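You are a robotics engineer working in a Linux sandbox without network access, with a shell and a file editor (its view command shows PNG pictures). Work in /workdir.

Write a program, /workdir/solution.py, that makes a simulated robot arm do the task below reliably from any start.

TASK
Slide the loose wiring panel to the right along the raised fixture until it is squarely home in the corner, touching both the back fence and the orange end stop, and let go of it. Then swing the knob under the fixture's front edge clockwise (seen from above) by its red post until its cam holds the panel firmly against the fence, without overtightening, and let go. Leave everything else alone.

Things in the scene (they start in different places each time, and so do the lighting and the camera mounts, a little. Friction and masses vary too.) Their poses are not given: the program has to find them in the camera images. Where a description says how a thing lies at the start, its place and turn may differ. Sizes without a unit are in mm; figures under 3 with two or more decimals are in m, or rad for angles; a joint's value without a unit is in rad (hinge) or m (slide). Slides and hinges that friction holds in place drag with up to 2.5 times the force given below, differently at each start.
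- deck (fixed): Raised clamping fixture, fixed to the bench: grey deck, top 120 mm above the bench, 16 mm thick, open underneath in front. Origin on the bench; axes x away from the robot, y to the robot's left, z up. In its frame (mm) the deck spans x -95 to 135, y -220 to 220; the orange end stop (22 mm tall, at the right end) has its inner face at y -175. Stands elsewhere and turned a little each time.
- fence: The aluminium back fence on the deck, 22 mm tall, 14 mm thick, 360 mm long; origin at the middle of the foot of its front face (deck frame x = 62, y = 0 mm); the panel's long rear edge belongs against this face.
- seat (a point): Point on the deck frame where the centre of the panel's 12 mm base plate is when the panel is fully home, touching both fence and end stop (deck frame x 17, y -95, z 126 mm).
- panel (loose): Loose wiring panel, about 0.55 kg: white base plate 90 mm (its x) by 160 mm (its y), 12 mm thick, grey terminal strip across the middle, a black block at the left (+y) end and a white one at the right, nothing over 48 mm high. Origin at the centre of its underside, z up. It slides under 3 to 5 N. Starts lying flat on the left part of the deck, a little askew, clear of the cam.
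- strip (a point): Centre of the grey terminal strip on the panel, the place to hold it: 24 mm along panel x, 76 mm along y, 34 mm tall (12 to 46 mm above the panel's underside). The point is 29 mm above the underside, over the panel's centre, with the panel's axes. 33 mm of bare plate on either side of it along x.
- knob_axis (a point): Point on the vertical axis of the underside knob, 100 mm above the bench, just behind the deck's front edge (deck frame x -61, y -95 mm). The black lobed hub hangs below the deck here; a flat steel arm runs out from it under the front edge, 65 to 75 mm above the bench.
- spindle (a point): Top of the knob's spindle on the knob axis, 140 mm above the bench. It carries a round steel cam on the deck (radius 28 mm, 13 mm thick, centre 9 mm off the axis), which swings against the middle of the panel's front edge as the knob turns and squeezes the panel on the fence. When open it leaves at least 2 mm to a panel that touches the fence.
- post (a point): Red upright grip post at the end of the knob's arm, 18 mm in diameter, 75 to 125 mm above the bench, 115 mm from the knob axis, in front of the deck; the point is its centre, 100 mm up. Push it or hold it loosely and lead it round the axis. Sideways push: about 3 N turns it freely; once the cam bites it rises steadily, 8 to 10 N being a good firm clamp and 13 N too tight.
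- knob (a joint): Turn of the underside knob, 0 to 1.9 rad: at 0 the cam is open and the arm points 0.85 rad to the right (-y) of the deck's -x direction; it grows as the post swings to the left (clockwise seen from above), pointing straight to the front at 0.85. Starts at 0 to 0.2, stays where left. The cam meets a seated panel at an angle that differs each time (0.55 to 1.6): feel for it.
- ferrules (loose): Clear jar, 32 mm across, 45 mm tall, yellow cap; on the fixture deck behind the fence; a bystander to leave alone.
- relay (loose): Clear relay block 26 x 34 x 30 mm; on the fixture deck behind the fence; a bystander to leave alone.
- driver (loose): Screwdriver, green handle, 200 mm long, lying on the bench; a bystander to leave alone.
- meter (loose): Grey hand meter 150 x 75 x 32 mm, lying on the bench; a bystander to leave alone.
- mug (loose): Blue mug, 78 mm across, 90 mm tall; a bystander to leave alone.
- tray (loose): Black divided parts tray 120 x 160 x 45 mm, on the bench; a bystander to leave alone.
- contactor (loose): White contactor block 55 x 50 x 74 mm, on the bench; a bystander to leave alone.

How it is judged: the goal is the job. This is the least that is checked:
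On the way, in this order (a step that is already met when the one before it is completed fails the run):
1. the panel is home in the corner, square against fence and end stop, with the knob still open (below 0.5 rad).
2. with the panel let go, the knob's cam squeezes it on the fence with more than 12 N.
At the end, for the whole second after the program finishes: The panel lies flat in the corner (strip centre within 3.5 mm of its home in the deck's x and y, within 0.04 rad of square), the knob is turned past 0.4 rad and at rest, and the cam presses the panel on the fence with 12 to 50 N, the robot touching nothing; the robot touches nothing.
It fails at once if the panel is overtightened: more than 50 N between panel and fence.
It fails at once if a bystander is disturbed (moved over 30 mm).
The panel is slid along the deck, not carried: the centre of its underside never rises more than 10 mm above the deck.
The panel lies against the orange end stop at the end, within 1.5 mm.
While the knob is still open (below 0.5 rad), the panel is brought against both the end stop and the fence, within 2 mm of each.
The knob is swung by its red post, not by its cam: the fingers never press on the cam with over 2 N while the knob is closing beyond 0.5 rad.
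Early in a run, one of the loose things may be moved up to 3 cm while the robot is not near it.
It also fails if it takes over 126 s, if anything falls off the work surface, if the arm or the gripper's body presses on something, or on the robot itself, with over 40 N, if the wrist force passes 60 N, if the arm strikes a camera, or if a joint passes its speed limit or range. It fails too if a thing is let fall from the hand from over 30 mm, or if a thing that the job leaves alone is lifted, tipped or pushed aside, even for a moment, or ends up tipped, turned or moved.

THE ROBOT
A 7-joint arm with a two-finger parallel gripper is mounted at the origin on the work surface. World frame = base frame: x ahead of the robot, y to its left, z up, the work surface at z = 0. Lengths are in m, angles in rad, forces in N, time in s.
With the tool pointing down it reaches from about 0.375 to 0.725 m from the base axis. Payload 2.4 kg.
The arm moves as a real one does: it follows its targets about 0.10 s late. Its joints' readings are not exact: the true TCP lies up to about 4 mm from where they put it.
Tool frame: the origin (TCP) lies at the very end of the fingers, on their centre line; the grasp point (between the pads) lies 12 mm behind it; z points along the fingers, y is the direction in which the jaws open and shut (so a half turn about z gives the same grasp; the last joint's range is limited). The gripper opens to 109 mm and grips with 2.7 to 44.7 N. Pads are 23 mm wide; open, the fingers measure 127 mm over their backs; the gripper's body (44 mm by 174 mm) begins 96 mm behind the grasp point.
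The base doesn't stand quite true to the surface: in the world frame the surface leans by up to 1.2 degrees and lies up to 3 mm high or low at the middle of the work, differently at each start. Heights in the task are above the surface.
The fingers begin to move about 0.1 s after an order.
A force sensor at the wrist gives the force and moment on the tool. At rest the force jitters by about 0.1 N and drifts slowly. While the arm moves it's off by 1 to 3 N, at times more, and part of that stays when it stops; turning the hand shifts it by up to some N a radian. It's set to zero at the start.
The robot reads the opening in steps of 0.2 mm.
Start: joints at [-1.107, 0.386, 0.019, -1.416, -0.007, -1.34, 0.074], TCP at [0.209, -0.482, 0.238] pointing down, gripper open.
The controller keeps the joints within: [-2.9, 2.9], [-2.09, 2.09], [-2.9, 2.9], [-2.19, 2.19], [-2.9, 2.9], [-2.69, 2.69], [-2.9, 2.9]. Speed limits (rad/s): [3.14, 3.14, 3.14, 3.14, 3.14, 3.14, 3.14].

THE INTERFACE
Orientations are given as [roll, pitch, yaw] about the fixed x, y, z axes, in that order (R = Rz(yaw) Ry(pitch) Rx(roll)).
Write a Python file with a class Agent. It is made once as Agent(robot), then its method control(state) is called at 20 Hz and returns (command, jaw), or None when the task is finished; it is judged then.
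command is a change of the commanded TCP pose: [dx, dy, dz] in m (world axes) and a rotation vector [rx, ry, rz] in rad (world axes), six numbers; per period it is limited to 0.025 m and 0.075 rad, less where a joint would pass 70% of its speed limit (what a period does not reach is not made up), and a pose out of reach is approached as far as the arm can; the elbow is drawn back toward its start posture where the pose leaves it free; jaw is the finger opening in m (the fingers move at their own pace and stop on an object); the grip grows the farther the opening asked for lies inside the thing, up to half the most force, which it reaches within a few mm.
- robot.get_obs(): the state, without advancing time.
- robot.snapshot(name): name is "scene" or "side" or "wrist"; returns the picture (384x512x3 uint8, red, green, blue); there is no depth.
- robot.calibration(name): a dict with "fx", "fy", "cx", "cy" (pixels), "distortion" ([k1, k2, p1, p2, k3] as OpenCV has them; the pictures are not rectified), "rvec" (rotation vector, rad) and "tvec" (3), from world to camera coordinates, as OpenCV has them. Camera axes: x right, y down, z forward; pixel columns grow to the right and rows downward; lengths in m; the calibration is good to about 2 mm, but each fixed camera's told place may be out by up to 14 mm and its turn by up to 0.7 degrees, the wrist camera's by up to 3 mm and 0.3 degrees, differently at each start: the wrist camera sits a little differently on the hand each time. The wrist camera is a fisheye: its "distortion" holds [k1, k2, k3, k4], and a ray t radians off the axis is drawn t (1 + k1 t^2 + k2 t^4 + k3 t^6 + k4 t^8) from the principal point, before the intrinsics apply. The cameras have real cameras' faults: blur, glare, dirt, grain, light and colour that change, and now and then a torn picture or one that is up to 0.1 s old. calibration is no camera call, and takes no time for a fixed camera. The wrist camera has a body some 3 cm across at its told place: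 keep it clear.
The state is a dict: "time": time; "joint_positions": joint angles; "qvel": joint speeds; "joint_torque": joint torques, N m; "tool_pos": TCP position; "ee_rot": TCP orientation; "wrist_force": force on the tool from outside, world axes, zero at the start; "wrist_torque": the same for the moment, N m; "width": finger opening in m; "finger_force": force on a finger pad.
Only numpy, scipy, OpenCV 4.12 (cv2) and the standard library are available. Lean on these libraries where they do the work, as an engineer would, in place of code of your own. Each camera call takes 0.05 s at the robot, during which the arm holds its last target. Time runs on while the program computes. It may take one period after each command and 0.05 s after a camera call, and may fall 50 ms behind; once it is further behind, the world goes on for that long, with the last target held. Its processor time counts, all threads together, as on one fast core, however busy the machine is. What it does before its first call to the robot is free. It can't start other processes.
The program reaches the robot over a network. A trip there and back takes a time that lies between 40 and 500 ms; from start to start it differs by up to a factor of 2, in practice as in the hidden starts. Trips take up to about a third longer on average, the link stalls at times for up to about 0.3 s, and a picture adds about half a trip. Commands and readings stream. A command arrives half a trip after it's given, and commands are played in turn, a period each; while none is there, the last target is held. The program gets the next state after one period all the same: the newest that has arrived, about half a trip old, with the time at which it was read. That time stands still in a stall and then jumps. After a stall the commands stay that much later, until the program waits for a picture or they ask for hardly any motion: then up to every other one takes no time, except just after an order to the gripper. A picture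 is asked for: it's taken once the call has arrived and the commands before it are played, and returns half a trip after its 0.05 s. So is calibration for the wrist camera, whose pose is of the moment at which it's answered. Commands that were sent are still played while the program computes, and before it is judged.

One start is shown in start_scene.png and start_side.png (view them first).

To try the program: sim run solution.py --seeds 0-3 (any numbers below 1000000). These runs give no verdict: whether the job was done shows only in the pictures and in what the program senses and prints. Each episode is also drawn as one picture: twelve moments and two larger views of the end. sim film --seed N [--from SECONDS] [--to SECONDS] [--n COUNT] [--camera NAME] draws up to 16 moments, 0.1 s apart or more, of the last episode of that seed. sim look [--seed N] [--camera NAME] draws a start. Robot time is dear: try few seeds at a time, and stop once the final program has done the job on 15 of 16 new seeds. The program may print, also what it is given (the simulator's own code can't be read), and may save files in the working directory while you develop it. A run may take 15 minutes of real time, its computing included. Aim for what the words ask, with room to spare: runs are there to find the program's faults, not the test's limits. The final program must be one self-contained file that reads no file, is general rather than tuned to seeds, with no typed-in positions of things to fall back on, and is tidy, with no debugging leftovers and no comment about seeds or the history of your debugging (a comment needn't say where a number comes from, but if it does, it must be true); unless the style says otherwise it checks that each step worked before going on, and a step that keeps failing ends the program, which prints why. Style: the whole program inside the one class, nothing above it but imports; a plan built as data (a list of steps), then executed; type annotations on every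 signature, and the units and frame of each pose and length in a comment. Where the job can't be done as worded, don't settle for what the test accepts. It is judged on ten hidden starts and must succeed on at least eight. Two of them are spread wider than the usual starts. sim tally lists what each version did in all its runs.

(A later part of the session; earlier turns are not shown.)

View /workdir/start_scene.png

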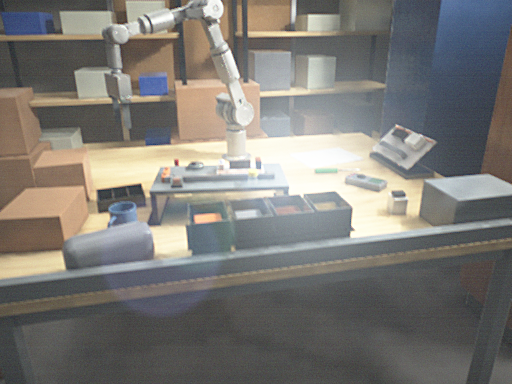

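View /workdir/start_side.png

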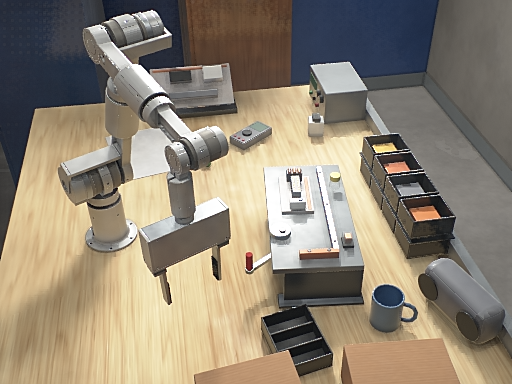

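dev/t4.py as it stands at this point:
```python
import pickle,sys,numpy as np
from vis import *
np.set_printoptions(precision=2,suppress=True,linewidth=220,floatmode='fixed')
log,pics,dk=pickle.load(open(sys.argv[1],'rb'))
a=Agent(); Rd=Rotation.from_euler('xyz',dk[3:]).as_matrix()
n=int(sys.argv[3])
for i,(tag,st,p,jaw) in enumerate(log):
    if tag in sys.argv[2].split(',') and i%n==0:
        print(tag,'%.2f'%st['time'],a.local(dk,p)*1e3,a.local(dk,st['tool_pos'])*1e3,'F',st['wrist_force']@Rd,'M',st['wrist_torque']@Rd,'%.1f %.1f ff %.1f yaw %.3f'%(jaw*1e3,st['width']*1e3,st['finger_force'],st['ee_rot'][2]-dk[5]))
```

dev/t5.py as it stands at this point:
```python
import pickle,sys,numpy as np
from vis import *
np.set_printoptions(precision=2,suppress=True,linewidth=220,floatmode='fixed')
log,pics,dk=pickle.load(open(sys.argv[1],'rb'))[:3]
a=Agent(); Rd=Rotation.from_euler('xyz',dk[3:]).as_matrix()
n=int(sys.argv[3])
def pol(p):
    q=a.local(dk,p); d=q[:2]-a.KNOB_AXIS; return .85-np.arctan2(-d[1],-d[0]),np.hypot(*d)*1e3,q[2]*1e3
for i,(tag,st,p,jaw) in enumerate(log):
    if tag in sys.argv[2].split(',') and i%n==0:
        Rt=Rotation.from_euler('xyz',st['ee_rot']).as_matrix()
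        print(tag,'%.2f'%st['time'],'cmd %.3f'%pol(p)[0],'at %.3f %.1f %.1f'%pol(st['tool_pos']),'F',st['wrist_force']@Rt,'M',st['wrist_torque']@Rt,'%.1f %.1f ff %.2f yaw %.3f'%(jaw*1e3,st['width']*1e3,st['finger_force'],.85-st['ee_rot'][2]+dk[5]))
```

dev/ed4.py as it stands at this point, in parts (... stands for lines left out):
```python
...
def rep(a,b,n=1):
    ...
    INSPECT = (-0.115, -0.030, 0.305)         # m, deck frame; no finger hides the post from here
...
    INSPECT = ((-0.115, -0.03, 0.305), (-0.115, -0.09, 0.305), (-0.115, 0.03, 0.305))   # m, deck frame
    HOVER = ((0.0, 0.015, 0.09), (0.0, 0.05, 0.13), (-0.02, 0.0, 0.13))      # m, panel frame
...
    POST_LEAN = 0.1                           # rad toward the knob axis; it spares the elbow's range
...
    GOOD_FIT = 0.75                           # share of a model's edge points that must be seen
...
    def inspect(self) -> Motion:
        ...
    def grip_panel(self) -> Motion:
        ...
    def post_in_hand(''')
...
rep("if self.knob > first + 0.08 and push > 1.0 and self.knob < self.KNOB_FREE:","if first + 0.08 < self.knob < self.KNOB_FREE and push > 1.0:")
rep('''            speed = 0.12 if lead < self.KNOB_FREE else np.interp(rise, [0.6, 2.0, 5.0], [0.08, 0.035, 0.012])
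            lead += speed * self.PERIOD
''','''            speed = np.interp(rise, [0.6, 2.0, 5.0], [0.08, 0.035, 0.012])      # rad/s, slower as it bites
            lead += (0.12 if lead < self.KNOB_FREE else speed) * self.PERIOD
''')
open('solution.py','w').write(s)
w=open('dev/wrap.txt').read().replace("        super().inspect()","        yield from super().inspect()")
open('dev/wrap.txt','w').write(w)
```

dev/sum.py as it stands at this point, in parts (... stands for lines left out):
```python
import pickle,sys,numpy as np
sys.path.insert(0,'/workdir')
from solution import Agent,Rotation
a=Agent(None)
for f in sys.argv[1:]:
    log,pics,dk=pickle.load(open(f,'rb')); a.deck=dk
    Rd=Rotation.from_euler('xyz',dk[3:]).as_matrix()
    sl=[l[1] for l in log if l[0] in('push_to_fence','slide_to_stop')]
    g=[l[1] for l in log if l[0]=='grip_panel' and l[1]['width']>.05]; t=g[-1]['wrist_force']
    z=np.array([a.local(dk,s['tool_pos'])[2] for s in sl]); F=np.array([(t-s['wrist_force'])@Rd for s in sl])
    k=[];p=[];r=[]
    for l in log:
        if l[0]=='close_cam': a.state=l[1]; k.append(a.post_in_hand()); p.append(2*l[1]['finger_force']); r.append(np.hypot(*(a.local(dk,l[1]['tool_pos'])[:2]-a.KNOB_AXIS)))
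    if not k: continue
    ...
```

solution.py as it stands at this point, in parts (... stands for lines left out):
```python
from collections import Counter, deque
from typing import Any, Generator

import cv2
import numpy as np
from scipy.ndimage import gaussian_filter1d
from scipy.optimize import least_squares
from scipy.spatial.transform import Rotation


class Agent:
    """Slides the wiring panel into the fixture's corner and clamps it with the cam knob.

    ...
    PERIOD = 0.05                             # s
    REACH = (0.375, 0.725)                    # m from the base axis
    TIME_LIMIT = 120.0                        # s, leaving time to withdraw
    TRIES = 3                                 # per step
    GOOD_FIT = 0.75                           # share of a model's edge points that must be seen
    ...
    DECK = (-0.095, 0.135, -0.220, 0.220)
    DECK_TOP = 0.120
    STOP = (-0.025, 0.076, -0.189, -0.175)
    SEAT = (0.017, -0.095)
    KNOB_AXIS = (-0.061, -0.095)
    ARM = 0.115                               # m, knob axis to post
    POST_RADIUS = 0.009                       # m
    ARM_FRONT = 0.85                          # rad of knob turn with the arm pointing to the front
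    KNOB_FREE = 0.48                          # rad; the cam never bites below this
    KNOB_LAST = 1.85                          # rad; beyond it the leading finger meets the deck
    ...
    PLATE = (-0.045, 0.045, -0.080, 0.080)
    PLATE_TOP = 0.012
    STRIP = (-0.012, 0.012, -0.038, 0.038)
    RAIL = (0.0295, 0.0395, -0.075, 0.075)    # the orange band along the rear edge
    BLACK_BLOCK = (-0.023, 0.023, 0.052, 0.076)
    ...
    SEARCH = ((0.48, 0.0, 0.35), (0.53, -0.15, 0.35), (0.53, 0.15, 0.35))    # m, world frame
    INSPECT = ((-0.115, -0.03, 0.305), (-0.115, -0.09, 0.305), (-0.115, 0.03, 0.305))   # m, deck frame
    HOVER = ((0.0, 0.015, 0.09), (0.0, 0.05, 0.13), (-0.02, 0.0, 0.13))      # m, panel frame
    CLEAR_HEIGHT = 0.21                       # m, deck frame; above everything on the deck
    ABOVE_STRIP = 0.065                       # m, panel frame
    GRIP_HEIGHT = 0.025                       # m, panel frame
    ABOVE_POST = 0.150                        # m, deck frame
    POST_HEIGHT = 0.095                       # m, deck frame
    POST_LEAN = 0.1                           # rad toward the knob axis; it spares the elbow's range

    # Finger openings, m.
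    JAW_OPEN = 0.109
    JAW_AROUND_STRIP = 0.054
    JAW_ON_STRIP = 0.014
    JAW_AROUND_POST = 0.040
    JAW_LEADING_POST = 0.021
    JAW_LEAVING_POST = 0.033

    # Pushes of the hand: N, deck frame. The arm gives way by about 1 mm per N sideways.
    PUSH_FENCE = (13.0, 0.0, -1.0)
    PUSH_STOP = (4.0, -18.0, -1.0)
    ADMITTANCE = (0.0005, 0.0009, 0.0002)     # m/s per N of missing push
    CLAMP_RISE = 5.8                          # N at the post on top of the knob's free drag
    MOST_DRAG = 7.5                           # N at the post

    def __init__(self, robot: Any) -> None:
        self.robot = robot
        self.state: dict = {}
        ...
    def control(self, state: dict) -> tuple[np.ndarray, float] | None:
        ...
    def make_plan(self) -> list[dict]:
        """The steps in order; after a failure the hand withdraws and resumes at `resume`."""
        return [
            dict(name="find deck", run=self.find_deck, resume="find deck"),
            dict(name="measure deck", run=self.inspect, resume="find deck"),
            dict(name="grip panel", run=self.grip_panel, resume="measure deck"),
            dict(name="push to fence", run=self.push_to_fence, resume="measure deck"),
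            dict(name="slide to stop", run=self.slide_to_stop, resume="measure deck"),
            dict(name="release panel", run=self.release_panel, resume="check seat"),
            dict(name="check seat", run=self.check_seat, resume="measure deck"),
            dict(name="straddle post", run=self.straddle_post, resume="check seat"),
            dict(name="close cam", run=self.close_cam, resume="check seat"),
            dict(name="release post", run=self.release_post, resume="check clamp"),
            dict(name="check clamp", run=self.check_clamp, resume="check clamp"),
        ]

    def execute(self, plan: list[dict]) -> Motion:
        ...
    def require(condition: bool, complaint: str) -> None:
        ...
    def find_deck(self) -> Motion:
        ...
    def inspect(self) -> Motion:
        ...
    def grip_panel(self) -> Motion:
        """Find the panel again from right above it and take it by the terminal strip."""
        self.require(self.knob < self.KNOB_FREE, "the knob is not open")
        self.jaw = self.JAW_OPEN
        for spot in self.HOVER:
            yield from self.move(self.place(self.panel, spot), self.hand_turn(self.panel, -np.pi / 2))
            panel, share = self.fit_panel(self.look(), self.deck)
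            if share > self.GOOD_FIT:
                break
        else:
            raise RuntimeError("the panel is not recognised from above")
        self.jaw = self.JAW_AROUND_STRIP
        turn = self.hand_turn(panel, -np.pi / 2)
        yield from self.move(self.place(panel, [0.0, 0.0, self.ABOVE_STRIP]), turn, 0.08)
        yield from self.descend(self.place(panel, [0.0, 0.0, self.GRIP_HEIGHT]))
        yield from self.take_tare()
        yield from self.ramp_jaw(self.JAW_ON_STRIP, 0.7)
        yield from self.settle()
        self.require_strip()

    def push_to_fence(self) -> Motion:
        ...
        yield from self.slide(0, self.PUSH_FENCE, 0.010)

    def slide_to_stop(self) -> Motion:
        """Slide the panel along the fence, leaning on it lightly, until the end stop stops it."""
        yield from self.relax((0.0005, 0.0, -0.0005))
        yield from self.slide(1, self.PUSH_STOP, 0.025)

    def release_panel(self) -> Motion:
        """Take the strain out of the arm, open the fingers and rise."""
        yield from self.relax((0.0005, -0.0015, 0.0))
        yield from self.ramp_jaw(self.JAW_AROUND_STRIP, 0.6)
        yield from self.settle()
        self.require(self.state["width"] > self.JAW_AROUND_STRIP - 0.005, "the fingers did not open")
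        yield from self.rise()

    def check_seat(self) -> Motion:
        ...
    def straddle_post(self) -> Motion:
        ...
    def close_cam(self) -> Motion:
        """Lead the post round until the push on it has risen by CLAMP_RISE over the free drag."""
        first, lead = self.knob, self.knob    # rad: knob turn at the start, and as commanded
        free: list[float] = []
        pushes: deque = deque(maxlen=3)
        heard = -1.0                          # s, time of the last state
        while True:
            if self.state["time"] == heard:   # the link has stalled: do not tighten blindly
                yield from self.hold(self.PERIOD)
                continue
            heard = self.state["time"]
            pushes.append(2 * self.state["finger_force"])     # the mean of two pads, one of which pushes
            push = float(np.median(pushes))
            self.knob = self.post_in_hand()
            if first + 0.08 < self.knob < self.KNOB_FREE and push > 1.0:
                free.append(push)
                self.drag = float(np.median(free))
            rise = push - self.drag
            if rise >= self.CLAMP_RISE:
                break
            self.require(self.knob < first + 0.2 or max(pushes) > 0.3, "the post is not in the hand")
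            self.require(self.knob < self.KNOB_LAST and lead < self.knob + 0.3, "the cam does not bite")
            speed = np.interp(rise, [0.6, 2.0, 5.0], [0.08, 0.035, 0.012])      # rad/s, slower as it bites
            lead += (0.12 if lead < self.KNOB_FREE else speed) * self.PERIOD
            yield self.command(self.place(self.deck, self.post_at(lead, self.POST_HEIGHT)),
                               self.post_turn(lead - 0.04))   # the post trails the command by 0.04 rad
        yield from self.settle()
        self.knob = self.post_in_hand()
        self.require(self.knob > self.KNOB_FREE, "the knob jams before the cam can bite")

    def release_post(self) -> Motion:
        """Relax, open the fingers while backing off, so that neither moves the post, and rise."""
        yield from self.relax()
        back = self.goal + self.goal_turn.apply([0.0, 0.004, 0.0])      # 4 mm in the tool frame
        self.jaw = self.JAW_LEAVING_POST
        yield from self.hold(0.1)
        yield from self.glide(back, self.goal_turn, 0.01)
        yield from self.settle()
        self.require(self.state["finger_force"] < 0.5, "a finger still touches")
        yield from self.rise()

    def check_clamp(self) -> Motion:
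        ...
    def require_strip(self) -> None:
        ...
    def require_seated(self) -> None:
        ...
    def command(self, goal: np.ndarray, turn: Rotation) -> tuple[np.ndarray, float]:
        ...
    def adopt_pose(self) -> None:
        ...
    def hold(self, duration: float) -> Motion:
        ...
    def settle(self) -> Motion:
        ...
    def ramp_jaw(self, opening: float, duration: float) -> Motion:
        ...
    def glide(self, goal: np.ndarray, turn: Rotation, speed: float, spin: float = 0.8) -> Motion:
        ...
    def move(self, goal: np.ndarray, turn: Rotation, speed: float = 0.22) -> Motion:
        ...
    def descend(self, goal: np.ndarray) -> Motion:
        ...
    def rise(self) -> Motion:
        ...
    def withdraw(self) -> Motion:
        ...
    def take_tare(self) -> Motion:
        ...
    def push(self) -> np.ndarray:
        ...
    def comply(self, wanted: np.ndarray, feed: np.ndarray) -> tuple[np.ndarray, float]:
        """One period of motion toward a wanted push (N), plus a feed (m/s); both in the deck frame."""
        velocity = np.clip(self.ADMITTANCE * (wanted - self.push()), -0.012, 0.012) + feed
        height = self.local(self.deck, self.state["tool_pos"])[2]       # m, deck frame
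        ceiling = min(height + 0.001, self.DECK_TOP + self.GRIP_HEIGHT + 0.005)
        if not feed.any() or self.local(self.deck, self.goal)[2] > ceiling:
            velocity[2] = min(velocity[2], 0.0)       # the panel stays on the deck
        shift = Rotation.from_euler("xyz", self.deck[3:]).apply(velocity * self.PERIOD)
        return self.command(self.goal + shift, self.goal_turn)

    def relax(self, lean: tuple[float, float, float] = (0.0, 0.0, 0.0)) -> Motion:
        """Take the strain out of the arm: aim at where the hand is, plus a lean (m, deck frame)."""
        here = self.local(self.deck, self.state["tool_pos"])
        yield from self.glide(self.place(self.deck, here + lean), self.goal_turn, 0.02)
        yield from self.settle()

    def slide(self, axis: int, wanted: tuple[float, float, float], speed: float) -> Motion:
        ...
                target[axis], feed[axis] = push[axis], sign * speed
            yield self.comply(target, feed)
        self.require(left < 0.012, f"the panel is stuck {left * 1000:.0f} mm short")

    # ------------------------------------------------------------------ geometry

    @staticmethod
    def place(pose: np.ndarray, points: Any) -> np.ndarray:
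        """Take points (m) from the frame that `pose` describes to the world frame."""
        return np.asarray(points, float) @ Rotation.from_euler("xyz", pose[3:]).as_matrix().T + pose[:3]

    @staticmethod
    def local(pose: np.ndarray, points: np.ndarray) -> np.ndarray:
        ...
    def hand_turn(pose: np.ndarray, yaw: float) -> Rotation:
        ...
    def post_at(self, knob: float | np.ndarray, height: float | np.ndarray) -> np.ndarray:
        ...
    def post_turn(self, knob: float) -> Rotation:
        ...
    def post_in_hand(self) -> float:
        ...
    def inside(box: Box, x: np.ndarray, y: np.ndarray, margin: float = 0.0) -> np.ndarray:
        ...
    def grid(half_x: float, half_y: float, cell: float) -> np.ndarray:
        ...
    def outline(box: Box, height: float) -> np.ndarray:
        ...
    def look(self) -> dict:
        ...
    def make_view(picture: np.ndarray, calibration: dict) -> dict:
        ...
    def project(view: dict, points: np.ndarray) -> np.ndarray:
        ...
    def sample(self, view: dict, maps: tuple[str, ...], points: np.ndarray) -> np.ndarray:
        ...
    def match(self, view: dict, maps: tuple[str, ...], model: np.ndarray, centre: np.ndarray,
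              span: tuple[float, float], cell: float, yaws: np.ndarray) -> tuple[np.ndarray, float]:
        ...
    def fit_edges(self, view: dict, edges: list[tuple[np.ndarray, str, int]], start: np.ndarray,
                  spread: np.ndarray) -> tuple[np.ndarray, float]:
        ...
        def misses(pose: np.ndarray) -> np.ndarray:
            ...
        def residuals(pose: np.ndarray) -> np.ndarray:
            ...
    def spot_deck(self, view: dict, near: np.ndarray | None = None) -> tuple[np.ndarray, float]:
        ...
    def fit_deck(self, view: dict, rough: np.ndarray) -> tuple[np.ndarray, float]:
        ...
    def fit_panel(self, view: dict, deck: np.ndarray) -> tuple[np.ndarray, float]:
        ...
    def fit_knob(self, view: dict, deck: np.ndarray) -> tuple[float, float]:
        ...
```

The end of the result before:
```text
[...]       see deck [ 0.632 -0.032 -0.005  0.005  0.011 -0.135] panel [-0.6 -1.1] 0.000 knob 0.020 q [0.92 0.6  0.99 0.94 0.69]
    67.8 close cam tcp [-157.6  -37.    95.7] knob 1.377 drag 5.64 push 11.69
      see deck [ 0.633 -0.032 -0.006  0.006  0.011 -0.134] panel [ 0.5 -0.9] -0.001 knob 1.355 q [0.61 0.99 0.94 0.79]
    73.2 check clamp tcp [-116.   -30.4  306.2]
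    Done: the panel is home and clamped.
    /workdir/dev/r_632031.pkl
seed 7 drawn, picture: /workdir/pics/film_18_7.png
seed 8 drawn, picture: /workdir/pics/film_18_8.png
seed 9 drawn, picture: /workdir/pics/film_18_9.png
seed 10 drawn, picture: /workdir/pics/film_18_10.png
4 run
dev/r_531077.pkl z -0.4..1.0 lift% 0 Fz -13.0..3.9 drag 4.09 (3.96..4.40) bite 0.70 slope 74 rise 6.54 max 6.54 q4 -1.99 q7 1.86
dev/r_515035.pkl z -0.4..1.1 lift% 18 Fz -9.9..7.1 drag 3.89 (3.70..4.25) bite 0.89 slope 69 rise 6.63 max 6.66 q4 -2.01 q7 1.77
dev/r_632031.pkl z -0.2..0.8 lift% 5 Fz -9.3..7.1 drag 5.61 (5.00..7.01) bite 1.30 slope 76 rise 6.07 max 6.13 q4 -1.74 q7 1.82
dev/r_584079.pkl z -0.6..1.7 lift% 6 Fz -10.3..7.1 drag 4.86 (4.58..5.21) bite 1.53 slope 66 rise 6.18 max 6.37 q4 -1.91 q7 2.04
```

```bash
cd /workdir; cp dev/r_* dev/keep; python3 dev/t4.py dev/r_632031.pkl slide_to_stop,release_panel 3 | tail -62;  python3 dev/t5.py dev/r_632031.pkl close_cam,release_post 5 | tail -45 | cut -c1-150
```

```text
slide_to_stop 25.54 [ 17.70   2.72 145.91] [ 19.15  23.71 144.85] F [-4.50 10.03  4.48] M [ 1.75  1.21 -0.25] 14.0 23.9 ff 22.4 yaw -1.566
slide_to_stop 25.68 [ 17.62  -1.03 145.91] [ 19.10  20.14 144.85] F [-5.13 10.02  4.76] M [ 1.75  1.22 -0.25] 14.0 23.9 ff 22.4 yaw -1.566
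slide_to_stop 25.84 [ 17.54  -4.78 145.92] [ 19.06  16.15 144.85] F [-4.56 10.55  5.17] M [ 1.76  1.22 -0.25] 14.0 23.9 ff 22.4 yaw -1.566
slide_to_stop 25.98 [ 17.47  -8.53 145.92] [ 19.02  12.80 144.85] F [-4.72  9.93  4.74] M [ 1.77  1.22 -0.25] 14.0 23.9 ff 22.4 yaw -1.566
slide_to_stop 26.13 [ 17.38 -12.28 145.92] [ 18.98   8.78 144.86] F [-4.88 10.04  4.59] M [ 1.76  1.22 -0.25] 14.0 23.9 ff 22.4 yaw -1.566
slide_to_stop 26.27 [ 17.28 -16.03 145.93] [ 18.95   5.44 144.86] F [-5.26  9.97  4.92] M [ 1.77  1.22 -0.25] 14.0 23.9 ff 22.4 yaw -1.566
slide_to_stop 26.43 [ 17.17 -19.78 145.93] [ 18.90   1.25 144.85] F [-5.06  9.87  4.93] M [ 1.78  1.22 -0.25] 14.0 23.9 ff 22.4 yaw -1.566
slide_to_stop 26.57 [ 17.08 -23.53 145.94] [ 18.90  -0.99 144.85] F [-4.72 10.04  4.87] M [ 1.79  1.22 -0.24] 14.0 23.9 ff 22.4 yaw -1.567
slide_to_stop 26.73 [ 17.02 -27.28 145.94] [ 18.85  -3.67 144.85] F [-4.57 10.19  5.03] M [ 1.77  1.21 -0.25] 14.0 23.9 ff 22.4 yaw -1.566
slide_to_stop 26.87 [ 16.92 -31.03 145.94] [ 18.82  -6.98 144.86] F [-4.92  9.74  4.42] M [ 1.78  1.21 -0.24] 14.0 23.9 ff 22.4 yaw -1.566
slide_to_stop 27.03 [ 16.82 -34.78 145.95] [ 18.78 -11.37 144.85] F [-4.92  9.72  5.23] M [ 1.77  1.20 -0.24] 14.0 23.9 ff 22.4 yaw -1.566
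slide_to_stop 27.17 [ 16.75 -38.53 145.95] [ 18.74 -14.69 144.85] F [-4.70 10.56  5.43] M [ 1.79  1.21 -0.25] 14.0 23.9 ff 22.4 yaw -1.566
slide_to_stop 27.34 [ 16.67 -42.28 145.96] [ 18.70 -19.12 144.86] F [-4.76 10.14  5.07] M [ 1.78  1.20 -0.25] 14.0 23.9 ff 22.4 yaw -1.566
slide_to_stop 27.48 [ 16.60 -46.03 145.96] [ 18.66 -22.77 144.86] F [-4.46 10.03  5.11] M [ 1.78  1.20 -0.25] 14.0 23.9 ff 22.4 yaw -1.566
slide_to_stop 27.63 [ 16.51 -49.78 145.96] [ 18.63 -26.59 144.85] F [-4.81  9.88  5.17] M [ 1.78  1.20 -0.24] 14.0 23.9 ff 22.4 yaw -1.566
slide_to_stop 27.77 [ 16.42 -53.53 145.97] [ 18.59 -29.93 144.86] F [-4.96  9.74  5.06] M [ 1.79  1.20 -0.24] 14.0 23.9 ff 22.4 yaw -1.566
slide_to_stop 27.94 [ 16.34 -57.28 145.97] [ 18.54 -34.35 144.86] F [-4.65  9.95  4.45] M [ 1.79  1.20 -0.25] 14.0 23.9 ff 22.4 yaw -1.566
slide_to_stop 28.08 [ 16.26 -61.03 145.98] [ 18.51 -37.93 144.86] F [-4.53 10.08  4.66] M [ 1.80  1.20 -0.24] 14.0 23.9 ff 22.4 yaw -1.566
slide_to_stop 28.23 [ 16.18 -64.78 145.98] [ 18.46 -41.75 144.86] F [-4.86 10.12  5.23] M [ 1.79  1.19 -0.24] 14.0 23.9 ff 22.4 yaw -1.566
slide_to_stop 28.38 [ 16.10 -68.53 145.98] [ 18.42 -45.58 144.86] F [-4.82 10.35  4.32] M [ 1.79  1.19 -0.24] 14.0 23.9 ff 22.4 yaw -1.566
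slide_to_stop 28.53 [ 16.04 -72.28 145.99] [ 18.38 -49.38 144.85] F [-4.62 10.38  5.27] M [ 1.79  1.19 -0.25] 14.0 23.9 ff 22.4 yaw -1.566
slide_to_stop 28.69 [ 15.96 -76.03 145.99] [ 18.35 -53.35 144.85] F [-4.84 10.27  4.64] M [ 1.79  1.18 -0.24] 14.0 23.9 ff 22.4 yaw -1.567
slide_to_stop 28.82 [ 15.89 -79.78 146.00] [ 18.31 -56.86 144.86] F [-4.56  9.64  4.91] M [ 1.74  1.18 -0.24] 14.0 23.9 ff 22.4 yaw -1.567
slide_to_stop 28.99 [ 15.86 -83.53 146.00] [ 18.28 -61.98 144.86] F [-3.73  8.71  3.46] M [ 1.55  1.09 -0.21] 14.0 23.9 ff 22.4 yaw -1.567
slide_to_stop 29.14 [ 15.88 -87.28 146.00] [ 18.26 -67.10 144.88] F [-2.81  7.35  1.80] M [ 1.32  0.99 -0.19] 14.0 23.9 ff 22.4 yaw -1.568
slide_to_stop 29.28 [ 15.91 -91.03 146.00] [ 18.22 -72.14 144.90] F [-3.46  5.85  0.05] M [ 1.11  0.88 -0.15] 14.0 23.9 ff 22.4 yaw -1.569
slide_to_stop 29.42 [ 16.00 -93.48 145.93] [ 18.16 -77.30 144.94] F [-2.07  4.39 -1.68] M [ 0.90  0.75 -0.11] 14.0 23.9 ff 22.4 yaw -1.569
slide_to_stop 29.59 [ 16.23 -95.28 145.83] [ 18.01 -86.19 145.06] F [-0.20  2.07 -2.97] M [ 0.65  0.25 -0.06] 14.0 23.9 ff 22.3 yaw -1.571
slide_to_stop 29.74 [ 16.50 -97.08 145.72] [ 17.66 -92.26 145.22] F [ 0.26  1.72 -2.88] M [ 0.57  0.09 -0.08] 14.0 23.9 ff 22.3 yaw -1.574
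slide_to_stop 29.88 [ 16.80 -98.88 145.62] [ 17.05 -95.14 145.25] F [ 0.44  1.79 -2.84] M [ 0.50  0.02 -0.09] 14.0 23.9 ff 22.3 yaw -1.574
slide_to_stop 30.03 [  17.10 -100.68  145.51] [ 16.71 -96.81 145.25] F [ 0.42  1.62 -2.43] M [ 0.48  0.02 -0.07] 14.0 23.9 ff 22.3 yaw -1.574
slide_to_stop 30.18 [  17.44 -102.48  145.39] [ 16.39 -98.48 145.27] F [ 0.81  1.83 -3.34] M [ 0.46  0.01 -0.06] 14.0 23.9 ff 22.3 yaw -1.573
slide_to_stop 30.34 [  17.75 -104.28  145.23] [ 16.03 -99.42 145.30] F [ 0.32  2.99 -6.05] M [ 0.68 -0.03 -0.01] 14.0 23.9 ff 22.3 yaw -1.571
slide_to_stop 30.48 [  18.03 -106.08  145.00] [ 16.08 -99.53 145.65] F [ 0.01  4.50 -7.02] M [ 1.08  0.01 -0.02] 14.0 23.9 ff 22.3 yaw -1.571
slide_to_stop 30.64 [  18.21 -107.74  144.80] [ 16.15 -99.55 145.71] F [-2.03  7.07 -4.83] M [ 1.47  0.44 -0.07] 14.0 23.9 ff 22.3 yaw -1.571
slide_to_stop 30.78 [  18.28 -109.11  144.67] [ 16.18 -99.56 145.74] F [-3.12  8.74 -3.25] M [ 1.75  0.67 -0.12] 14.0 23.9 ff 22.3 yaw -1.571
slide_to_stop 30.93 [  18.27 -110.25  144.57] [ 16.22 -99.58 145.76] F [-4.21 10.42 -1.83] M [ 1.99  0.89 -0.19] 14.0 23.9 ff 22.3 yaw -1.570
slide_to_stop 31.07 [  18.20 -111.18  144.52] [ 16.25 -99.59 145.79] F [-4.84 11.88 -0.64] M [ 2.19  1.07 -0.23] 14.0 23.9 ff 22.3 yaw -1.570
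slide_to_stop 31.23 [  18.08 -111.93  144.49] [ 16.36 -99.62 145.78] F [-5.24 13.04  0.04] M [ 2.41  1.17 -0.28] 14.0 23.9 ff 22.4 yaw -1.570
slide_to_stop 31.39 [  17.96 -112.56  144.48] [ 16.43 -99.63 145.76] F [-5.31 14.12  0.56] M [ 2.57  1.22 -0.30] 14.0 23.9 ff 22.4 yaw -1.570
slide_to_stop 31.54 [  17.84 -113.13  144.48] [ 16.47 -99.65 145.77] F [-5.35 14.11  1.07] M [ 2.71  1.25 -0.28] 14.0 23.9 ff 22.3 yaw -1.569
slide_to_stop 31.68 [  17.72 -113.59  144.48] [ 16.46 -99.66 145.76] F [-5.26 15.31  1.01] M [ 2.78  1.27 -0.28] 14.0 23.9 ff 22.4 yaw -1.568
slide_to_stop 31.82 [  17.60 -114.00  144.48] [ 16.50 -99.68 145.72] F [-5.23 15.34  1.04] M [ 2.87  1.21 -0.29] 14.0 23.9 ff 22.4 yaw -1.567
release_panel 31.97 [  17.53 -113.38  144.55] [ 16.49 -99.69 145.70] F [-4.77 16.15  1.77] M [ 2.98  1.22 -0.29] 14.0 23.9 ff 22.4 yaw -1.567
release_panel 32.12 [  17.38 -109.95  144.88] [ 16.49 -99.71 145.68] F [-5.12 16.58  1.83] M [ 3.06  1.25 -0.29] 14.0 23.9 ff 22.4 yaw -1.566
release_panel 32.29 [  17.18 -105.36  145.31] [ 16.49 -99.70 145.67] F [-5.01 16.76  2.21] M [ 3.06  1.25 -0.30] 14.0 23.9 ff 22.4 yaw -1.566
release_panel 32.43 [  17.03 -101.92  145.64] [ 16.52 -99.71 145.68] F [-4.94 15.63  1.48] M [ 2.95  1.19 -0.25] 14.0 23.9 ff 22.4 yaw -1.567
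release_panel 32.58 [  17.00 -101.18  145.71] [ 16.84 -99.69 145.53] F [-3.93  9.54 -2.86] M [ 1.90  0.94 -0.15] 14.0 23.9 ff 22.3 yaw -1.569
release_panel 32.68 [  17.00 -101.18  145.71] [ 16.86 -99.63 145.27] F [-3.27  7.80 -3.52] M [ 1.50  0.76 -0.07] 14.0 23.9 ff 22.3 yaw -1.569
release_panel 32.89 [  17.00 -101.18  145.71] [ 16.90 -99.58 145.09] F [-2.55  5.81 -3.62] M [ 1.21  0.59 -0.01] 14.0 23.9 ff 22.3 yaw -1.570
release_panel 33.26 [  17.00 -101.18  145.71] [ 16.90 -99.58 145.09] F [-2.61  5.82 -3.58] M [ 1.23  0.58 -0.02] 14.0 23.9 ff 22.3 yaw -1.570
release_panel 33.41 [  17.00 -101.18  145.71] [ 16.90 -99.59 145.08] F [-2.65  5.90 -3.56] M [ 1.23  0.58 -0.02] 24.9 23.9 ff 22.3 yaw -1.570
release_panel 33.57 [  17.00 -101.18  145.71] [ 16.90 -99.58 145.08] F [-2.57  6.07 -3.66] M [ 1.23  0.59 -0.01] 35.8 23.9 ff 22.3 yaw -1.570
release_panel 33.72 [  17.00 -101.18  145.71] [ 16.90 -99.58 145.08] F [-2.78  5.93 -3.67] M [ 1.23  0.59 -0.01] 46.7 23.9 ff 22.3 yaw -1.570
release_panel 33.86 [  17.00 -101.18  145.71] [  18.80 -107.02  146.15] F [ 0.69  0.21 -0.11] M [-0.02 -0.02 -0.01] 54.0 29.7 ff 0.0 yaw -1.576
release_panel 34.02 [  17.00 -101.18  145.71] [  18.27 -108.17  146.52] F [ 0.33  0.66 -0.07] M [ 0.03 -0.00 -0.01] 54.0 40.2 ff 0.0 yaw -1.579
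release_panel 34.16 [  17.00 -101.18  145.71] [  17.31 -105.98  146.19] F [0.22 0.17 0.21] M [-0.01 -0.01 -0.01] 54.0 50.0 ff 0.0 yaw -1.577
release_panel 34.53 [  16.99 -101.18  146.52] [  17.03 -101.25  145.84] F [ 0.43  0.30 -0.09] M [ 0.01 -0.00 -0.01] 54.0 54.1 ff 0.0 yaw -1.570
release_panel 34.68 [  16.87 -101.11  157.87] [  16.97 -101.31  145.80] F [ 0.21  0.06 -0.22] M [-0.00 -0.01 -0.01] 54.0 54.1 ff 0.0 yaw -1.570
release_panel 34.84 [  16.66 -101.00  178.01] [  16.94 -101.29  146.00] F [ 0.30  0.15 -0.43] M [-0.00 -0.01 -0.01] 54.0 54.1 ff 0.0 yaw -1.570
release_panel 34.99 [  16.44 -100.89  198.14] [  15.68 -100.80  153.55] F [-0.15  0.80 -0.58] M [ 0.01 -0.01 -0.01] 54.0 54.1 ff 0.0 yaw -1.570
release_panel 35.12 [  16.33 -100.82  209.49] [  16.39 -100.80  168.19] F [-0.74 -0.88 -0.48] M [-0.00 -0.01 -0.01] 54.0 54.1 ff 0.0 yaw -1.571
close_cam 59.77 cmd 1.190 at 1.061 113.9 96.2 F [3.91 6.50 3.33] M [-1.02  0.75 -0.08] 21.0 21.1 ff 2.72 yaw 1.129
close_cam 60.02 cmd 1.209 at 1.080 114.0 96.4 F [3.12 6.21 3.10] M [-1.03  0.67 -0.08] 21.0 21.1 ff 2.74 yaw 1.150
close_cam 60.27 cmd 1.229 at 1.099 114.0 96.3 F [3.18 5.97 2.98] M [-1.04  0.63 -0.07] 21.0 21.1 ff 2.75 yaw 1.169
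close_cam 60.52 cmd 1.249 at 1.119 113.9 96.3 F [2.88 6.05 2.57] M [-1.06  0.59 -0.06] 21.0 21.1 ff 2.76 yaw 1.190
close_cam 60.77 cmd 1.269 at 1.138 113.8 96.3 F [2.75 6.44 2.35] M [-1.06  0.55 -0.07] 21.0 21.1 ff 2.77 yaw 1.210
close_cam 61.02 cmd 1.289 at 1.158 113.8 96.3 F [2.41 6.53 1.96] M [-1.07  0.50 -0.06] 21.0 21.1 ff 2.79 yaw 1.230
close_cam 61.26 cmd 1.309 at 1.176 113.7 96.3 F [2.49 6.35 1.58] M [-1.08  0.46 -0.06] 21.0 21.1 ff 2.80 yaw 1.249
close_cam 61.52 cmd 1.329 at 1.192 113.6 96.3 F [2.57 7.12 2.10] M [-1.20  0.48 -0.06] 21.0 21.1 ff 3.13 yaw 1.270
close_cam 61.76 cmd 1.347 at 1.205 113.5 96.3 F [2.90 7.32 2.25] M [-1.30  0.55 -0.06] 21.0 21.1 ff 3.36 yaw 1.289
close_cam 62.02 cmd 1.362 at 1.220 113.5 96.2 F [3.08 7.55 2.10] M [-1.34  0.61 -0.07] 21.0 21.1 ff 3.49 yaw 1.310
close_cam 62.26 cmd 1.376 at 1.235 113.4 96.2 F [3.10 7.60 2.25] M [-1.33  0.63 -0.07] 21.0 21.1 ff 3.47 yaw 1.326
close_cam 62.50 cmd 1.390 at 1.248 113.4 96.2 F [3.39 7.32 2.33] M [-1.32  0.66 -0.07] 21.0 21.1 ff 3.47 yaw 1.340
close_cam 62.77 cmd 1.405 at 1.263 113.4 96.2 F [3.34 7.21 2.18] M [-1.34  0.61 -0.06] 21.0 21.1 ff 3.49 yaw 1.355
close_cam 63.02 cmd 1.419 at 1.277 113.3 96.2 F [3.11 7.53 1.96] M [-1.34  0.57 -0.06] 21.0 21.1 ff 3.50 yaw 1.370
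close_cam 63.27 cmd 1.433 at 1.291 113.3 96.2 F [2.23 7.39 1.51] M [-1.36  0.52 -0.06] 21.0 21.1 ff 3.51 yaw 1.384
close_cam 63.52 cmd 1.446 at 1.304 113.2 96.2 F [2.90 7.51 1.57] M [-1.36  0.48 -0.05] 21.0 21.1 ff 3.53 yaw 1.398
close_cam 63.77 cmd 1.459 at 1.319 113.2 96.2 F [2.05 7.94 1.08] M [-1.37  0.44 -0.05] 21.0 21.1 ff 3.55 yaw 1.412
close_cam 64.03 cmd 1.472 at 1.332 113.2 96.2 F [2.11 7.91 0.55] M [-1.40  0.41 -0.06] 21.0 21.1 ff 3.62 yaw 1.425
close_cam 64.28 cmd 1.483 at 1.340 113.1 96.1 F [1.69 8.48 0.76] M [-1.52  0.37 -0.06] 21.0 21.1 ff 3.93 yaw 1.439
close_cam 64.52 cmd 1.491 at 1.347 113.1 96.1 F [ 1.66  8.75 -0.03] M [-1.65  0.35 -0.05] 21.0 21.1 ff 4.21 yaw 1.451
close_cam 64.78 cmd 1.497 at 1.355 113.0 96.1 F [2.01 9.53 0.32] M [-1.76  0.40 -0.06] 21.0 21.1 ff 4.51 yaw 1.460
close_cam 65.02 cmd 1.503 at 1.362 113.0 96.1 F [2.15 9.90 0.34] M [-1.83  0.46 -0.05] 21.0 21.1 ff 4.73 yaw 1.467
close_cam 65.26 cmd 1.508 at 1.369 113.1 96.1 F [ 2.92 10.42  0.53] M [-1.93  0.56 -0.06] 21.0 21.1 ff 5.00 yaw 1.472
close_cam 65.52 cmd 1.512 at 1.374 113.0 96.1 F [ 2.71 10.64  0.30] M [-1.99  0.56 -0.05] 21.0 21.1 ff 5.13 yaw 1.477
close_cam 65.77 cmd 1.515 at 1.376 113.0 96.1 F [ 2.77 10.85  0.07] M [-2.04  0.55 -0.06] 21.0 21.1 ff 5.23 yaw 1.482
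close_cam 66.02 cmd 1.518 at 1.378 113.0 96.0 F [ 2.43 11.51 -0.49] M [-2.11  0.52 -0.06] 21.0 21.1 ff 5.41 yaw 1.486
close_cam 66.28 cmd 1.521 at 1.380 113.0 96.0 F [ 2.47 11.57 -1.01] M [-2.14  0.49 -0.06] 21.0 21.1 ff 5.47 yaw 1.489
close_cam 66.52 cmd 1.524 at 1.383 113.0 96.0 F [ 2.48 11.43 -1.34] M [-2.15  0.47 -0.06] 21.0 21.1 ff 5.50 yaw 1.492
close_cam 66.76 cmd 1.527 at 1.383 113.0 96.0 F [ 2.13 11.51 -1.58] M [-2.21  0.45 -0.06] 21.0 21.1 ff 5.65 yaw 1.495
close_cam 67.02 cmd 1.530 at 1.386 113.0 96.0 F [ 2.15 11.78 -1.34] M [-2.22  0.44 -0.06] 21.0 21.1 ff 5.68 yaw 1.498
close_cam 67.28 cmd 1.531 at 1.387 112.9 96.0 F [ 2.11 12.09 -1.64] M [-2.29  0.43 -0.06] 21.0 21.1 ff 5.84 yaw 1.502
close_cam 67.75 cmd 1.531 at 1.389 113.0 95.9 F [ 1.79 12.12 -3.00] M [-2.30  0.34 -0.06] 21.0 21.1 ff 5.84 yaw 1.504
release_post 68.01 cmd 1.500 at 1.390 113.0 95.9 F [ 1.64 12.29 -3.51] M [-2.31  0.30 -0.05] 21.0 21.1 ff 5.86 yaw 1.504
release_post 68.26 cmd 1.434 at 1.389 112.9 95.9 F [-0.49 10.45 -5.33] M [-2.04 -0.09 -0.03] 21.0 21.1 ff 5.05 yaw 1.504
release_post 68.50 cmd 1.391 at 1.389 112.8 96.0 F [-0.77  4.23 -3.15] M [-0.73 -0.19 -0.01] 21.0 21.1 ff 1.78 yaw 1.505
release_post 68.74 cmd 1.390 at 1.390 112.8 95.9 F [-0.52  3.09 -2.50] M [-0.56 -0.10 -0.02] 21.0 21.1 ff 1.34 yaw 1.496
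release_post 69.24 cmd 1.390 at 1.390 112.8 96.0 F [ 0.28  2.89 -2.13] M [-0.52  0.06 -0.02] 21.0 21.1 ff 1.25 yaw 1.493
release_post 69.48 cmd 1.379 at 1.390 112.8 96.0 F [ 0.49  2.89 -2.29] M [-0.52  0.06 -0.02] 33.0 21.1 ff 1.24 yaw 1.492
release_post 69.74 cmd 1.354 at 1.438 114.7 95.5 F [ 1.36 -0.09 -0.42] M [-0.01  0.10 -0.02] 33.0 32.0 ff 0.00 yaw 1.487
release_post 69.99 cmd 1.354 at 1.384 114.2 95.8 F [ 0.28  0.73 -0.46] M [-0.00  0.06 -0.01] 33.0 33.0 ff 0.00 yaw 1.489
release_post 70.45 cmd 1.354 at 1.356 113.4 95.9 F [ 0.47  0.43 -0.22] M [ 0.01  0.05 -0.02] 33.0 33.0 ff 0.00 yaw 1.493
release_post 70.70 cmd 1.354 at 1.355 113.4 96.0 F [ 0.40  0.57 -0.21] M [ 0.01  0.06 -0.02] 33.0 33.0 ff 0.00 yaw 1.493
release_post 70.95 cmd 1.354 at 1.344 114.7 103.1 F [ 1.20  0.85 -0.17] M [ 0.01  0.08 -0.02] 33.0 33.0 ff 0.00 yaw 1.494
release_post 71.19 cmd 1.354 at 1.350 113.9 128.5 F [ 0.63 -0.41 -0.41] M [ 0.02  0.06 -0.02] 33.0 33.0 ff 0.00 yaw 1.494
release_post 71.44 cmd 1.354 at 1.351 114.2 162.2 F [ 0.82 -0.33 -0.22] M [ 0.02  0.06 -0.02] 33.0 33.0 ff 0.00 yaw 1.494
```

```bash
cd /workdir; cat > dev/ed5.py <<'E'
s=open('solution.py').read()
def rep(a,b,n=1):
    global s
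    assert s.count(a)==n,a
    s=s.replace(a,b)
rep("    PUSH_STOP = (4.0, -18.0, -1.0)\n","    PUSH_STOP = (5.0, -18.0, -1.0)\n    PUSH_HOME = (17.0, -4.0, -1.0)\n")
rep('''            dict(name="release panel"''','''            dict(name="press home", run=self.press_home, resume="measure deck"),
            dict(name="release panel"''')
rep('''    def release_panel(''','''    def press_home(self) -> Motion:
        """Press the panel on the fence once more, leaning on the end stop lightly."""
        yield from self.relax((0.002, -0.001, 0.0))
        yield from self.slide(0, self.PUSH_HOME, 0.0)

    def release_panel(''')
rep("self.relax((0.0005, -0.0015, 0.0))","self.relax((0.0, -0.001, 0.0))")
rep("if not feed.any() or self.local(self.deck, self.goal)[2] > ceiling:","if self.local(self.deck, self.goal)[2] > ceiling:")
rep("        first, lead = self.knob, self.knob    # rad: knob turn at the start, and as commanded\n",
"        first = lead = facing = self.knob     # rad of knob turn: at the start, of the TCP, of the pads\n")
a=s.index("            yield self.command(self.place(self.deck, self.post_at(lead"); b=s.index("        yield from self.settle()\n        self.knob = self.post_in_hand()")
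s=s[:a]+'''            facing += np.clip(self.knob + 0.02 - facing, 0.0, 0.01)
            goal = self.place(self.deck, self.post_at(lead, self.POST_HEIGHT))
            yield self.command(goal, self.post_turn(facing))
'''+s[b:]
a=s.index('''        """Relax, open the fingers while'''); b=s.index('''        self.require(self.state["finger_force"] < 0.5''')
s=s[:a]+'''        """Back off until the post is midway between the fingers, open them a little and rise."""
        slack = self.JAW_LEADING_POST / 2 - self.POST_RADIUS            # m
        yield from self.relax(self.post_at(self.knob - slack / self.ARM, 0.0) - self.post_at(self.knob, 0.0))
        yield from self.ramp_jaw(self.JAW_LEAVING_POST, 0.6)
        yield from self.settle()
'''+s[b:]
rep("JAW_LEAVING_POST = 0.033","JAW_LEAVING_POST = 0.031")
rep("lean: tuple[float, float, float] = (0.0, 0.0, 0.0)","lean: ArrayLike = (0.0, 0.0, 0.0)")
rep("points: Any)","points: ArrayLike)")
rep("import numpy as np\n","import numpy as np\nfrom numpy.typing import ArrayLike\n")
open('solution.py','w').write(s)
w=open('dev/wrap.txt').read().replace("'slide to stop',","'slide to stop','press home',")
open('dev/wrap.txt','w').write(w)
w=open('dev/sum.py').read().replace("'slide_to_stop'","'slide_to_stop','press_home'")
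open('dev/sum.py','w').write(w)
E
python3 dev/ed5.py; rm dev/r_*; cat solution.py dev/wrap.txt > dev/run.py; sim run dev/run.py --seeds 10-12; python3 dev/sum.py $(ls -tr dev/r_*); python3 dev/t4.py dev/r_63203*.pkl press_home,release_panel 5; python3 dev/t5.py dev/r_63203*.pkl close_cam,release_post 4 | tail -24 | cut -c1-150
```

```text
seed 10: ran (75.78 s, 1.11 s of it while the program computed)
  peaks (forces smoothed over 0.04 s; joint_speed as a share of its limit): {'wrist_N': 17.11, 'joint_speed': 0.41}
  printed:
      see deck [ 0.632 -0.032 -0.005  0.005  0.011 -0.134] panel [-20.9 152.3] 0.079 knob 0.020 q [0.62 0.65 1.   0.96 0.72]
    22.2 push to fence tcp [ 19.8  54.2 144.9] push [10.6  0.6 -3. ]
    31.6 slide to stop tcp [ 17.3 -99.8 145.4] push [  5.7 -15.6  -2.3]
    34.7 press home tcp [ 18.3 -99.9 145.2] push [14.5 -5.5 -3.9]
      see deck [ 0.633 -0.032 -0.005  0.004  0.011 -0.135] panel [ 0.5 -1.3] -0.000 knob 0.020 q [0.92 0.61 0.99 0.94 0.69]
    67.7 close cam tcp [-158.   -37.5   95.7] knob 1.371 drag 5.76 push 11.83
      see deck [ 0.633 -0.032 -0.006  0.006  0.011 -0.134] panel [ 0.6 -0.9] -0.001 knob 1.355 q [0.61 0.99 0.92 0.78]
    73.4 check clamp tcp [-115.7  -30.8  306.6]
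    Done: the panel is home and clamped.
    /workdir/dev/r_632031.pkl
seed 11: ran (81.27 s, 1.05 s of it while the program computed)
  peaks (forces smoothed over 0.04 s; joint_speed as a share of its limit): {'wrist_N': 18.08, 'joint_speed': 0.42}
  printed:
      see deck [ 0.587  0.047 -0.007 -0.003  0.001 -0.183] panel [-26.6 200.9] -0.089 knob 0.135 q [0.69 0.69 1.   1.   0.54]
    24.5 push to fence tcp [ 20.9 109.5 145.6] push [10.5  1.9 -4.9]
    35.7 slide to stop tcp [ 18.8 -91.4 145.7] push [  4.4 -15.9  -4.6]
    39.0 press home tcp [ 19.  -91.6 146.1] push [14.5 -3.4 -7.1]
      see deck [ 0.587  0.047 -0.007 -0.004  0.    -0.184] panel [0.5 1.1] 0.001 knob 0.130 q [0.94 0.66 1.   0.91 0.55]
    72.7 close cam tcp [-155.4  -23.6   95.4] knob 1.484 drag 4.94 push 11.05
      see deck [ 0.587  0.047 -0.007 -0.003  0.001 -0.183] panel [0.6 1.5] -0.001 knob 1.430 q [0.66 1.   0.95 0.51]
    78.2 check clamp tcp [-114.9  -30.   305.8]
    Done: the panel is home and clamped.
    /workdir/dev/r_586046.pkl
seed 12: ran (70.23 s, 1.09 s of it while the program computed)
  peaks (forces smoothed over 0.04 s; joint_speed as a share of its limit): {'wrist_N': 18.64, 'joint_speed': 0.39}
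  printed:
      see deck [ 0.62   0.159 -0.001 -0.004 -0.006 -0.122] panel [-23.4 159. ] -0.094 knob 0.005 q [0.68 0.67 1.   0.98 0.72]
    23.9 push to fence tcp [ 17.   60.7 145.6] push [10.5  1.5 -4.8]
    34.2 slide to stop tcp [ 15.1 -98.  145.9] push [  4.8 -15.6  -5.7]
    37.6 press home tcp [ 15.5 -98.3 146.5] push [14.5 -3.  -6.7]
      see deck [ 0.62   0.159 -0.001 -0.003 -0.005 -0.123] panel [0.2 0.3] -0.001 knob 0.005 q [0.97 0.64 1.   0.9  0.7 ]
    62.3 close cam tcp [-175.3 -101.7   95.6] knob 0.778 drag 3.34 push 9.55
      see deck [ 0.62   0.159 -0.001 -0.004 -0.006 -0.122] panel [0.5 0.2] -0.003 knob 0.730 q [0.64 1.   0.94 0.62]
    67.6 check clamp tcp [-114.1  -31.   305.4]
    Done: the panel is home and clamped.
    /workdir/dev/r_620159.pkl
seed 10 drawn, picture: /workdir/pics/film_21_10.png
seed 11 drawn, picture: /workdir/pics/film_21_11.png
seed 12 drawn, picture: /workdir/pics/film_21_12.png
3 run
dev/r_620159.pkl z 0.0..1.5 lift% 0 Fz -10.2..4.8 drag 3.38 (3.27..3.42) bite 0.69 slope 73 rise 6.17 max 6.23 q4 -1.81 q7 2.22
dev/r_632031.pkl z -0.2..0.8 lift% 6 Fz -9.5..5.4 drag 5.74 (5.08..5.81) bite 1.30 slope 78 rise 6.08 max 6.13 q4 -1.74 q7 1.82
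dev/r_586046.pkl z 0.0..1.2 lift% 0 Fz -9.9..4.3 drag 4.93 (4.90..5.07) bite 1.39 slope 66 rise 6.24 max 6.57 q4 -1.93 q7 2.18
press_home 31.66 [  19.19 -112.02  145.38] [ 17.03 -99.57 145.96] F [-5.39 16.25  2.37] M [ 3.03  1.13 -0.31] 14.0 23.9 ff 22.4 yaw -1.567
press_home 31.89 [  19.09 -104.80  145.74] [ 17.03 -99.58 145.99] F [-5.27 16.57  2.31] M [ 3.06  1.14 -0.34] 14.0 23.9 ff 22.4 yaw -1.567
press_home 32.16 [  19.04 -100.57  145.96] [ 17.12 -99.56 145.97] F [-4.92 12.15 -0.07] M [ 2.29  1.08 -0.19] 14.0 23.9 ff 22.3 yaw -1.568
press_home 32.42 [  19.04 -100.57  145.96] [ 17.41 -99.44 145.68] F [-2.81  6.20 -5.14] M [ 1.28  0.70 -0.06] 14.0 23.9 ff 22.3 yaw -1.570
press_home 32.96 [  19.38 -100.52  145.90] [ 17.42 -99.45 145.64] F [-2.91  5.65 -4.96] M [ 1.24  0.66 -0.01] 14.0 23.9 ff 22.3 yaw -1.571
press_home 33.22 [  21.10 -100.25  145.61] [ 17.42 -99.46 145.64] F [-2.87  5.56 -4.90] M [ 1.23  0.66 -0.01] 14.0 23.9 ff 22.3 yaw -1.571
press_home 33.46 [ 22.78 -99.91 145.39] [ 17.41 -99.47 145.60] F [-3.74  6.33 -1.97] M [ 1.40  0.76 -0.01] 14.0 23.9 ff 22.3 yaw -1.571
press_home 33.72 [ 24.25 -99.49 145.30] [ 17.93 -99.60 145.55] F [-6.10  6.34 -0.57] M [ 1.50  1.20 -0.02] 14.0 23.9 ff 22.3 yaw -1.571
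press_home 33.97 [ 25.34 -99.01 145.28] [ 17.96 -99.64 145.59] F [-9.44  6.52  1.54] M [ 1.53  1.72 -0.02] 14.0 23.9 ff 22.4 yaw -1.572
press_home 34.21 [ 26.08 -98.55 145.36] [ 17.98 -99.68 145.64] F [-11.80   6.52   3.04] M [ 1.50  2.16 -0.03] 14.0 23.9 ff 22.4 yaw -1.572
press_home 34.46 [ 26.60 -98.15 145.47] [ 18.01 -99.71 145.69] F [-12.96   5.94   3.52] M [ 1.46  2.49 -0.03] 14.0 23.9 ff 22.4 yaw -1.572
release_panel 34.71 [ 26.65 -97.94 145.59] [ 18.02 -99.72 145.74] F [-14.20   5.85   3.79] M [ 1.40  2.68 -0.03] 14.0 23.9 ff 22.4 yaw -1.572
release_panel 34.95 [  20.24 -100.00  145.70] [ 18.04 -99.73 145.79] F [-14.71   5.52   3.72] M [ 1.35  2.80 -0.04] 14.0 23.9 ff 22.4 yaw -1.572
release_panel 35.20 [  18.02 -100.72  145.74] [ 17.99 -99.73 145.66] F [-11.85   5.01   6.24] M [ 1.30  2.37 -0.04] 14.0 23.9 ff 22.4 yaw -1.572
release_panel 35.47 [  18.02 -100.72  145.74] [ 17.82 -99.72 145.23] F [-2.54  5.06  0.85] M [ 1.17  0.55 -0.09] 14.0 23.9 ff 22.4 yaw -1.571
release_panel 35.93 [  18.02 -100.72  145.74] [ 17.81 -99.72 145.22] F [-2.11  5.03  1.23] M [ 1.17  0.53 -0.10] 21.3 23.9 ff 22.4 yaw -1.571
release_panel 36.18 [  18.02 -100.72  145.74] [ 17.81 -99.71 145.22] F [-2.05  4.98  1.19] M [ 1.17  0.53 -0.10] 39.5 23.9 ff 22.4 yaw -1.571
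release_panel 36.42 [  18.02 -100.72  145.74] [  19.56 -105.41  145.66] F [ 1.09 -0.02 -0.13] M [-0.03 -0.02 -0.01] 54.0 28.5 ff 0.0 yaw -1.573
release_panel 36.69 [  18.02 -100.72  145.74] [  17.83 -108.06  145.87] F [ 0.41  0.29 -0.03] M [ 0.00 -0.01 -0.01] 54.0 47.6 ff 0.0 yaw -1.580
release_panel 37.15 [  18.02 -100.72  145.74] [  17.61 -105.51  145.87] F [0.03 0.34 0.02] M [ 0.00 -0.02 -0.01] 54.0 54.1 ff 0.0 yaw -1.578
release_panel 37.42 [  17.82 -100.62  164.08] [  17.68 -104.77  145.87] F [ 0.26  0.18 -0.06] M [-0.01 -0.01 -0.01] 54.0 54.1 ff 0.0 yaw -1.577
release_panel 37.65 [  17.45 -100.42  198.34] [  16.57 -104.20  151.23] F [ 0.31  0.01 -0.77] M [-0.02 -0.00 -0.01] 54.0 54.1 ff 0.0 yaw -1.576
close_cam 66.52 cmd 1.529 at 1.380 113.0 96.3 F [ 0.04 11.90 -3.57] M [-2.23 -0.01 -0.04] 21.0 21.1 ff 5.65 yaw 1.397
close_cam 66.72 cmd 1.531 at 1.382 113.0 96.3 F [-0.08 11.64 -3.60] M [-2.22 -0.04 -0.04] 21.0 21.1 ff 5.67 yaw 1.400
close_cam 66.92 cmd 1.534 at 1.383 113.0 96.3 F [-0.43 12.10 -4.30] M [-2.28 -0.08 -0.04] 21.0 21.1 ff 5.79 yaw 1.401
close_cam 67.12 cmd 1.534 at 1.385 113.0 96.3 F [-0.34 12.13 -4.23] M [-2.28 -0.09 -0.04] 21.0 21.1 ff 5.79 yaw 1.403
close_cam 67.56 cmd 1.534 at 1.386 113.0 96.2 F [-1.05 12.34 -5.89] M [-2.35 -0.22 -0.03] 21.0 21.1 ff 5.91 yaw 1.404
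release_post 67.77 cmd 1.524 at 1.386 113.0 96.2 F [-0.96 12.35 -5.96] M [-2.35 -0.23 -0.02] 21.0 21.1 ff 5.92 yaw 1.404
release_post 67.97 cmd 1.486 at 1.386 113.0 96.2 F [-1.15 12.29 -6.64] M [-2.37 -0.29 -0.03] 21.0 21.1 ff 5.90 yaw 1.404
release_post 68.16 cmd 1.434 at 1.385 113.0 96.2 F [-2.63 10.37 -5.83] M [-1.99 -0.56 -0.01] 21.0 21.1 ff 4.94 yaw 1.408
release_post 68.37 cmd 1.390 at 1.385 112.7 96.2 F [-1.35  4.59 -3.21] M [-0.80 -0.30 -0.01] 21.0 21.1 ff 1.99 yaw 1.405
release_post 68.56 cmd 1.372 at 1.386 112.6 96.1 F [-0.80  3.45 -1.64] M [-0.60 -0.18 -0.01] 21.0 21.1 ff 1.49 yaw 1.397
release_post 68.76 cmd 1.372 at 1.386 112.7 96.3 F [ 0.79  2.08 -0.32] M [-0.37  0.13 -0.02] 21.0 21.1 ff 0.96 yaw 1.386
release_post 69.19 cmd 1.372 at 1.385 112.6 96.5 F [ 0.39  0.82 -0.29] M [ 0.00  0.05 -0.02] 21.0 20.9 ff 0.00 yaw 1.390
release_post 69.38 cmd 1.372 at 1.386 113.1 96.6 F [ 0.51  0.70 -0.20] M [-0.00  0.07 -0.02] 21.0 20.9 ff 0.02 yaw 1.387
release_post 69.58 cmd 1.372 at 1.379 112.9 96.6 F [ 0.37  0.84 -0.25] M [ 0.01  0.06 -0.02] 23.7 20.9 ff 0.00 yaw 1.388
release_post 69.80 cmd 1.372 at 1.371 112.6 96.6 F [ 0.50  0.50 -0.26] M [ 0.01  0.07 -0.03] 27.4 20.9 ff 0.00 yaw 1.390
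release_post 70.00 cmd 1.372 at 1.368 112.5 96.6 F [ 0.47  0.54 -0.17] M [ 0.01  0.06 -0.03] 31.0 24.1 ff 0.00 yaw 1.391
release_post 70.20 cmd 1.372 at 1.368 112.5 96.6 F [ 0.30  0.55 -0.03] M [ 0.02  0.06 -0.03] 31.0 27.7 ff 0.00 yaw 1.391
release_post 70.61 cmd 1.372 at 1.368 112.5 96.6 F [ 0.54  0.47 -0.14] M [ 0.00  0.05 -0.02] 31.0 31.0 ff 0.00 yaw 1.390
release_post 70.81 cmd 1.372 at 1.368 112.5 96.6 F [ 0.61  0.58 -0.21] M [ 0.01  0.06 -0.02] 31.0 31.0 ff 0.00 yaw 1.390
release_post 71.00 cmd 1.372 at 1.368 112.6 96.7 F [ 0.51  0.53 -0.12] M [ 0.02  0.07 -0.02] 31.0 31.0 ff 0.00 yaw 1.390
release_post 71.20 cmd 1.372 at 1.360 114.0 103.1 F [ 0.95 -0.12 -0.02] M [ 0.01  0.06 -0.02] 31.0 31.0 ff 0.00 yaw 1.391
release_post 71.40 cmd 1.372 at 1.366 113.3 121.9 F [ 1.03  0.80 -0.45] M [ 0.02  0.07 -0.02] 31.0 31.0 ff 0.00 yaw 1.391
release_post 71.61 cmd 1.372 at 1.367 113.4 149.8 F [-0.73  0.56 -0.71] M [ 0.02  0.06 -0.03] 31.0 31.0 ff 0.00 yaw 1.390
release_post 71.80 cmd 1.372 at 1.367 113.6 176.0 F [ 1.07  0.95 -0.29] M [ 0.02  0.07 -0.02] 31.0 31.0 ff 0.00 yaw 1.390
```

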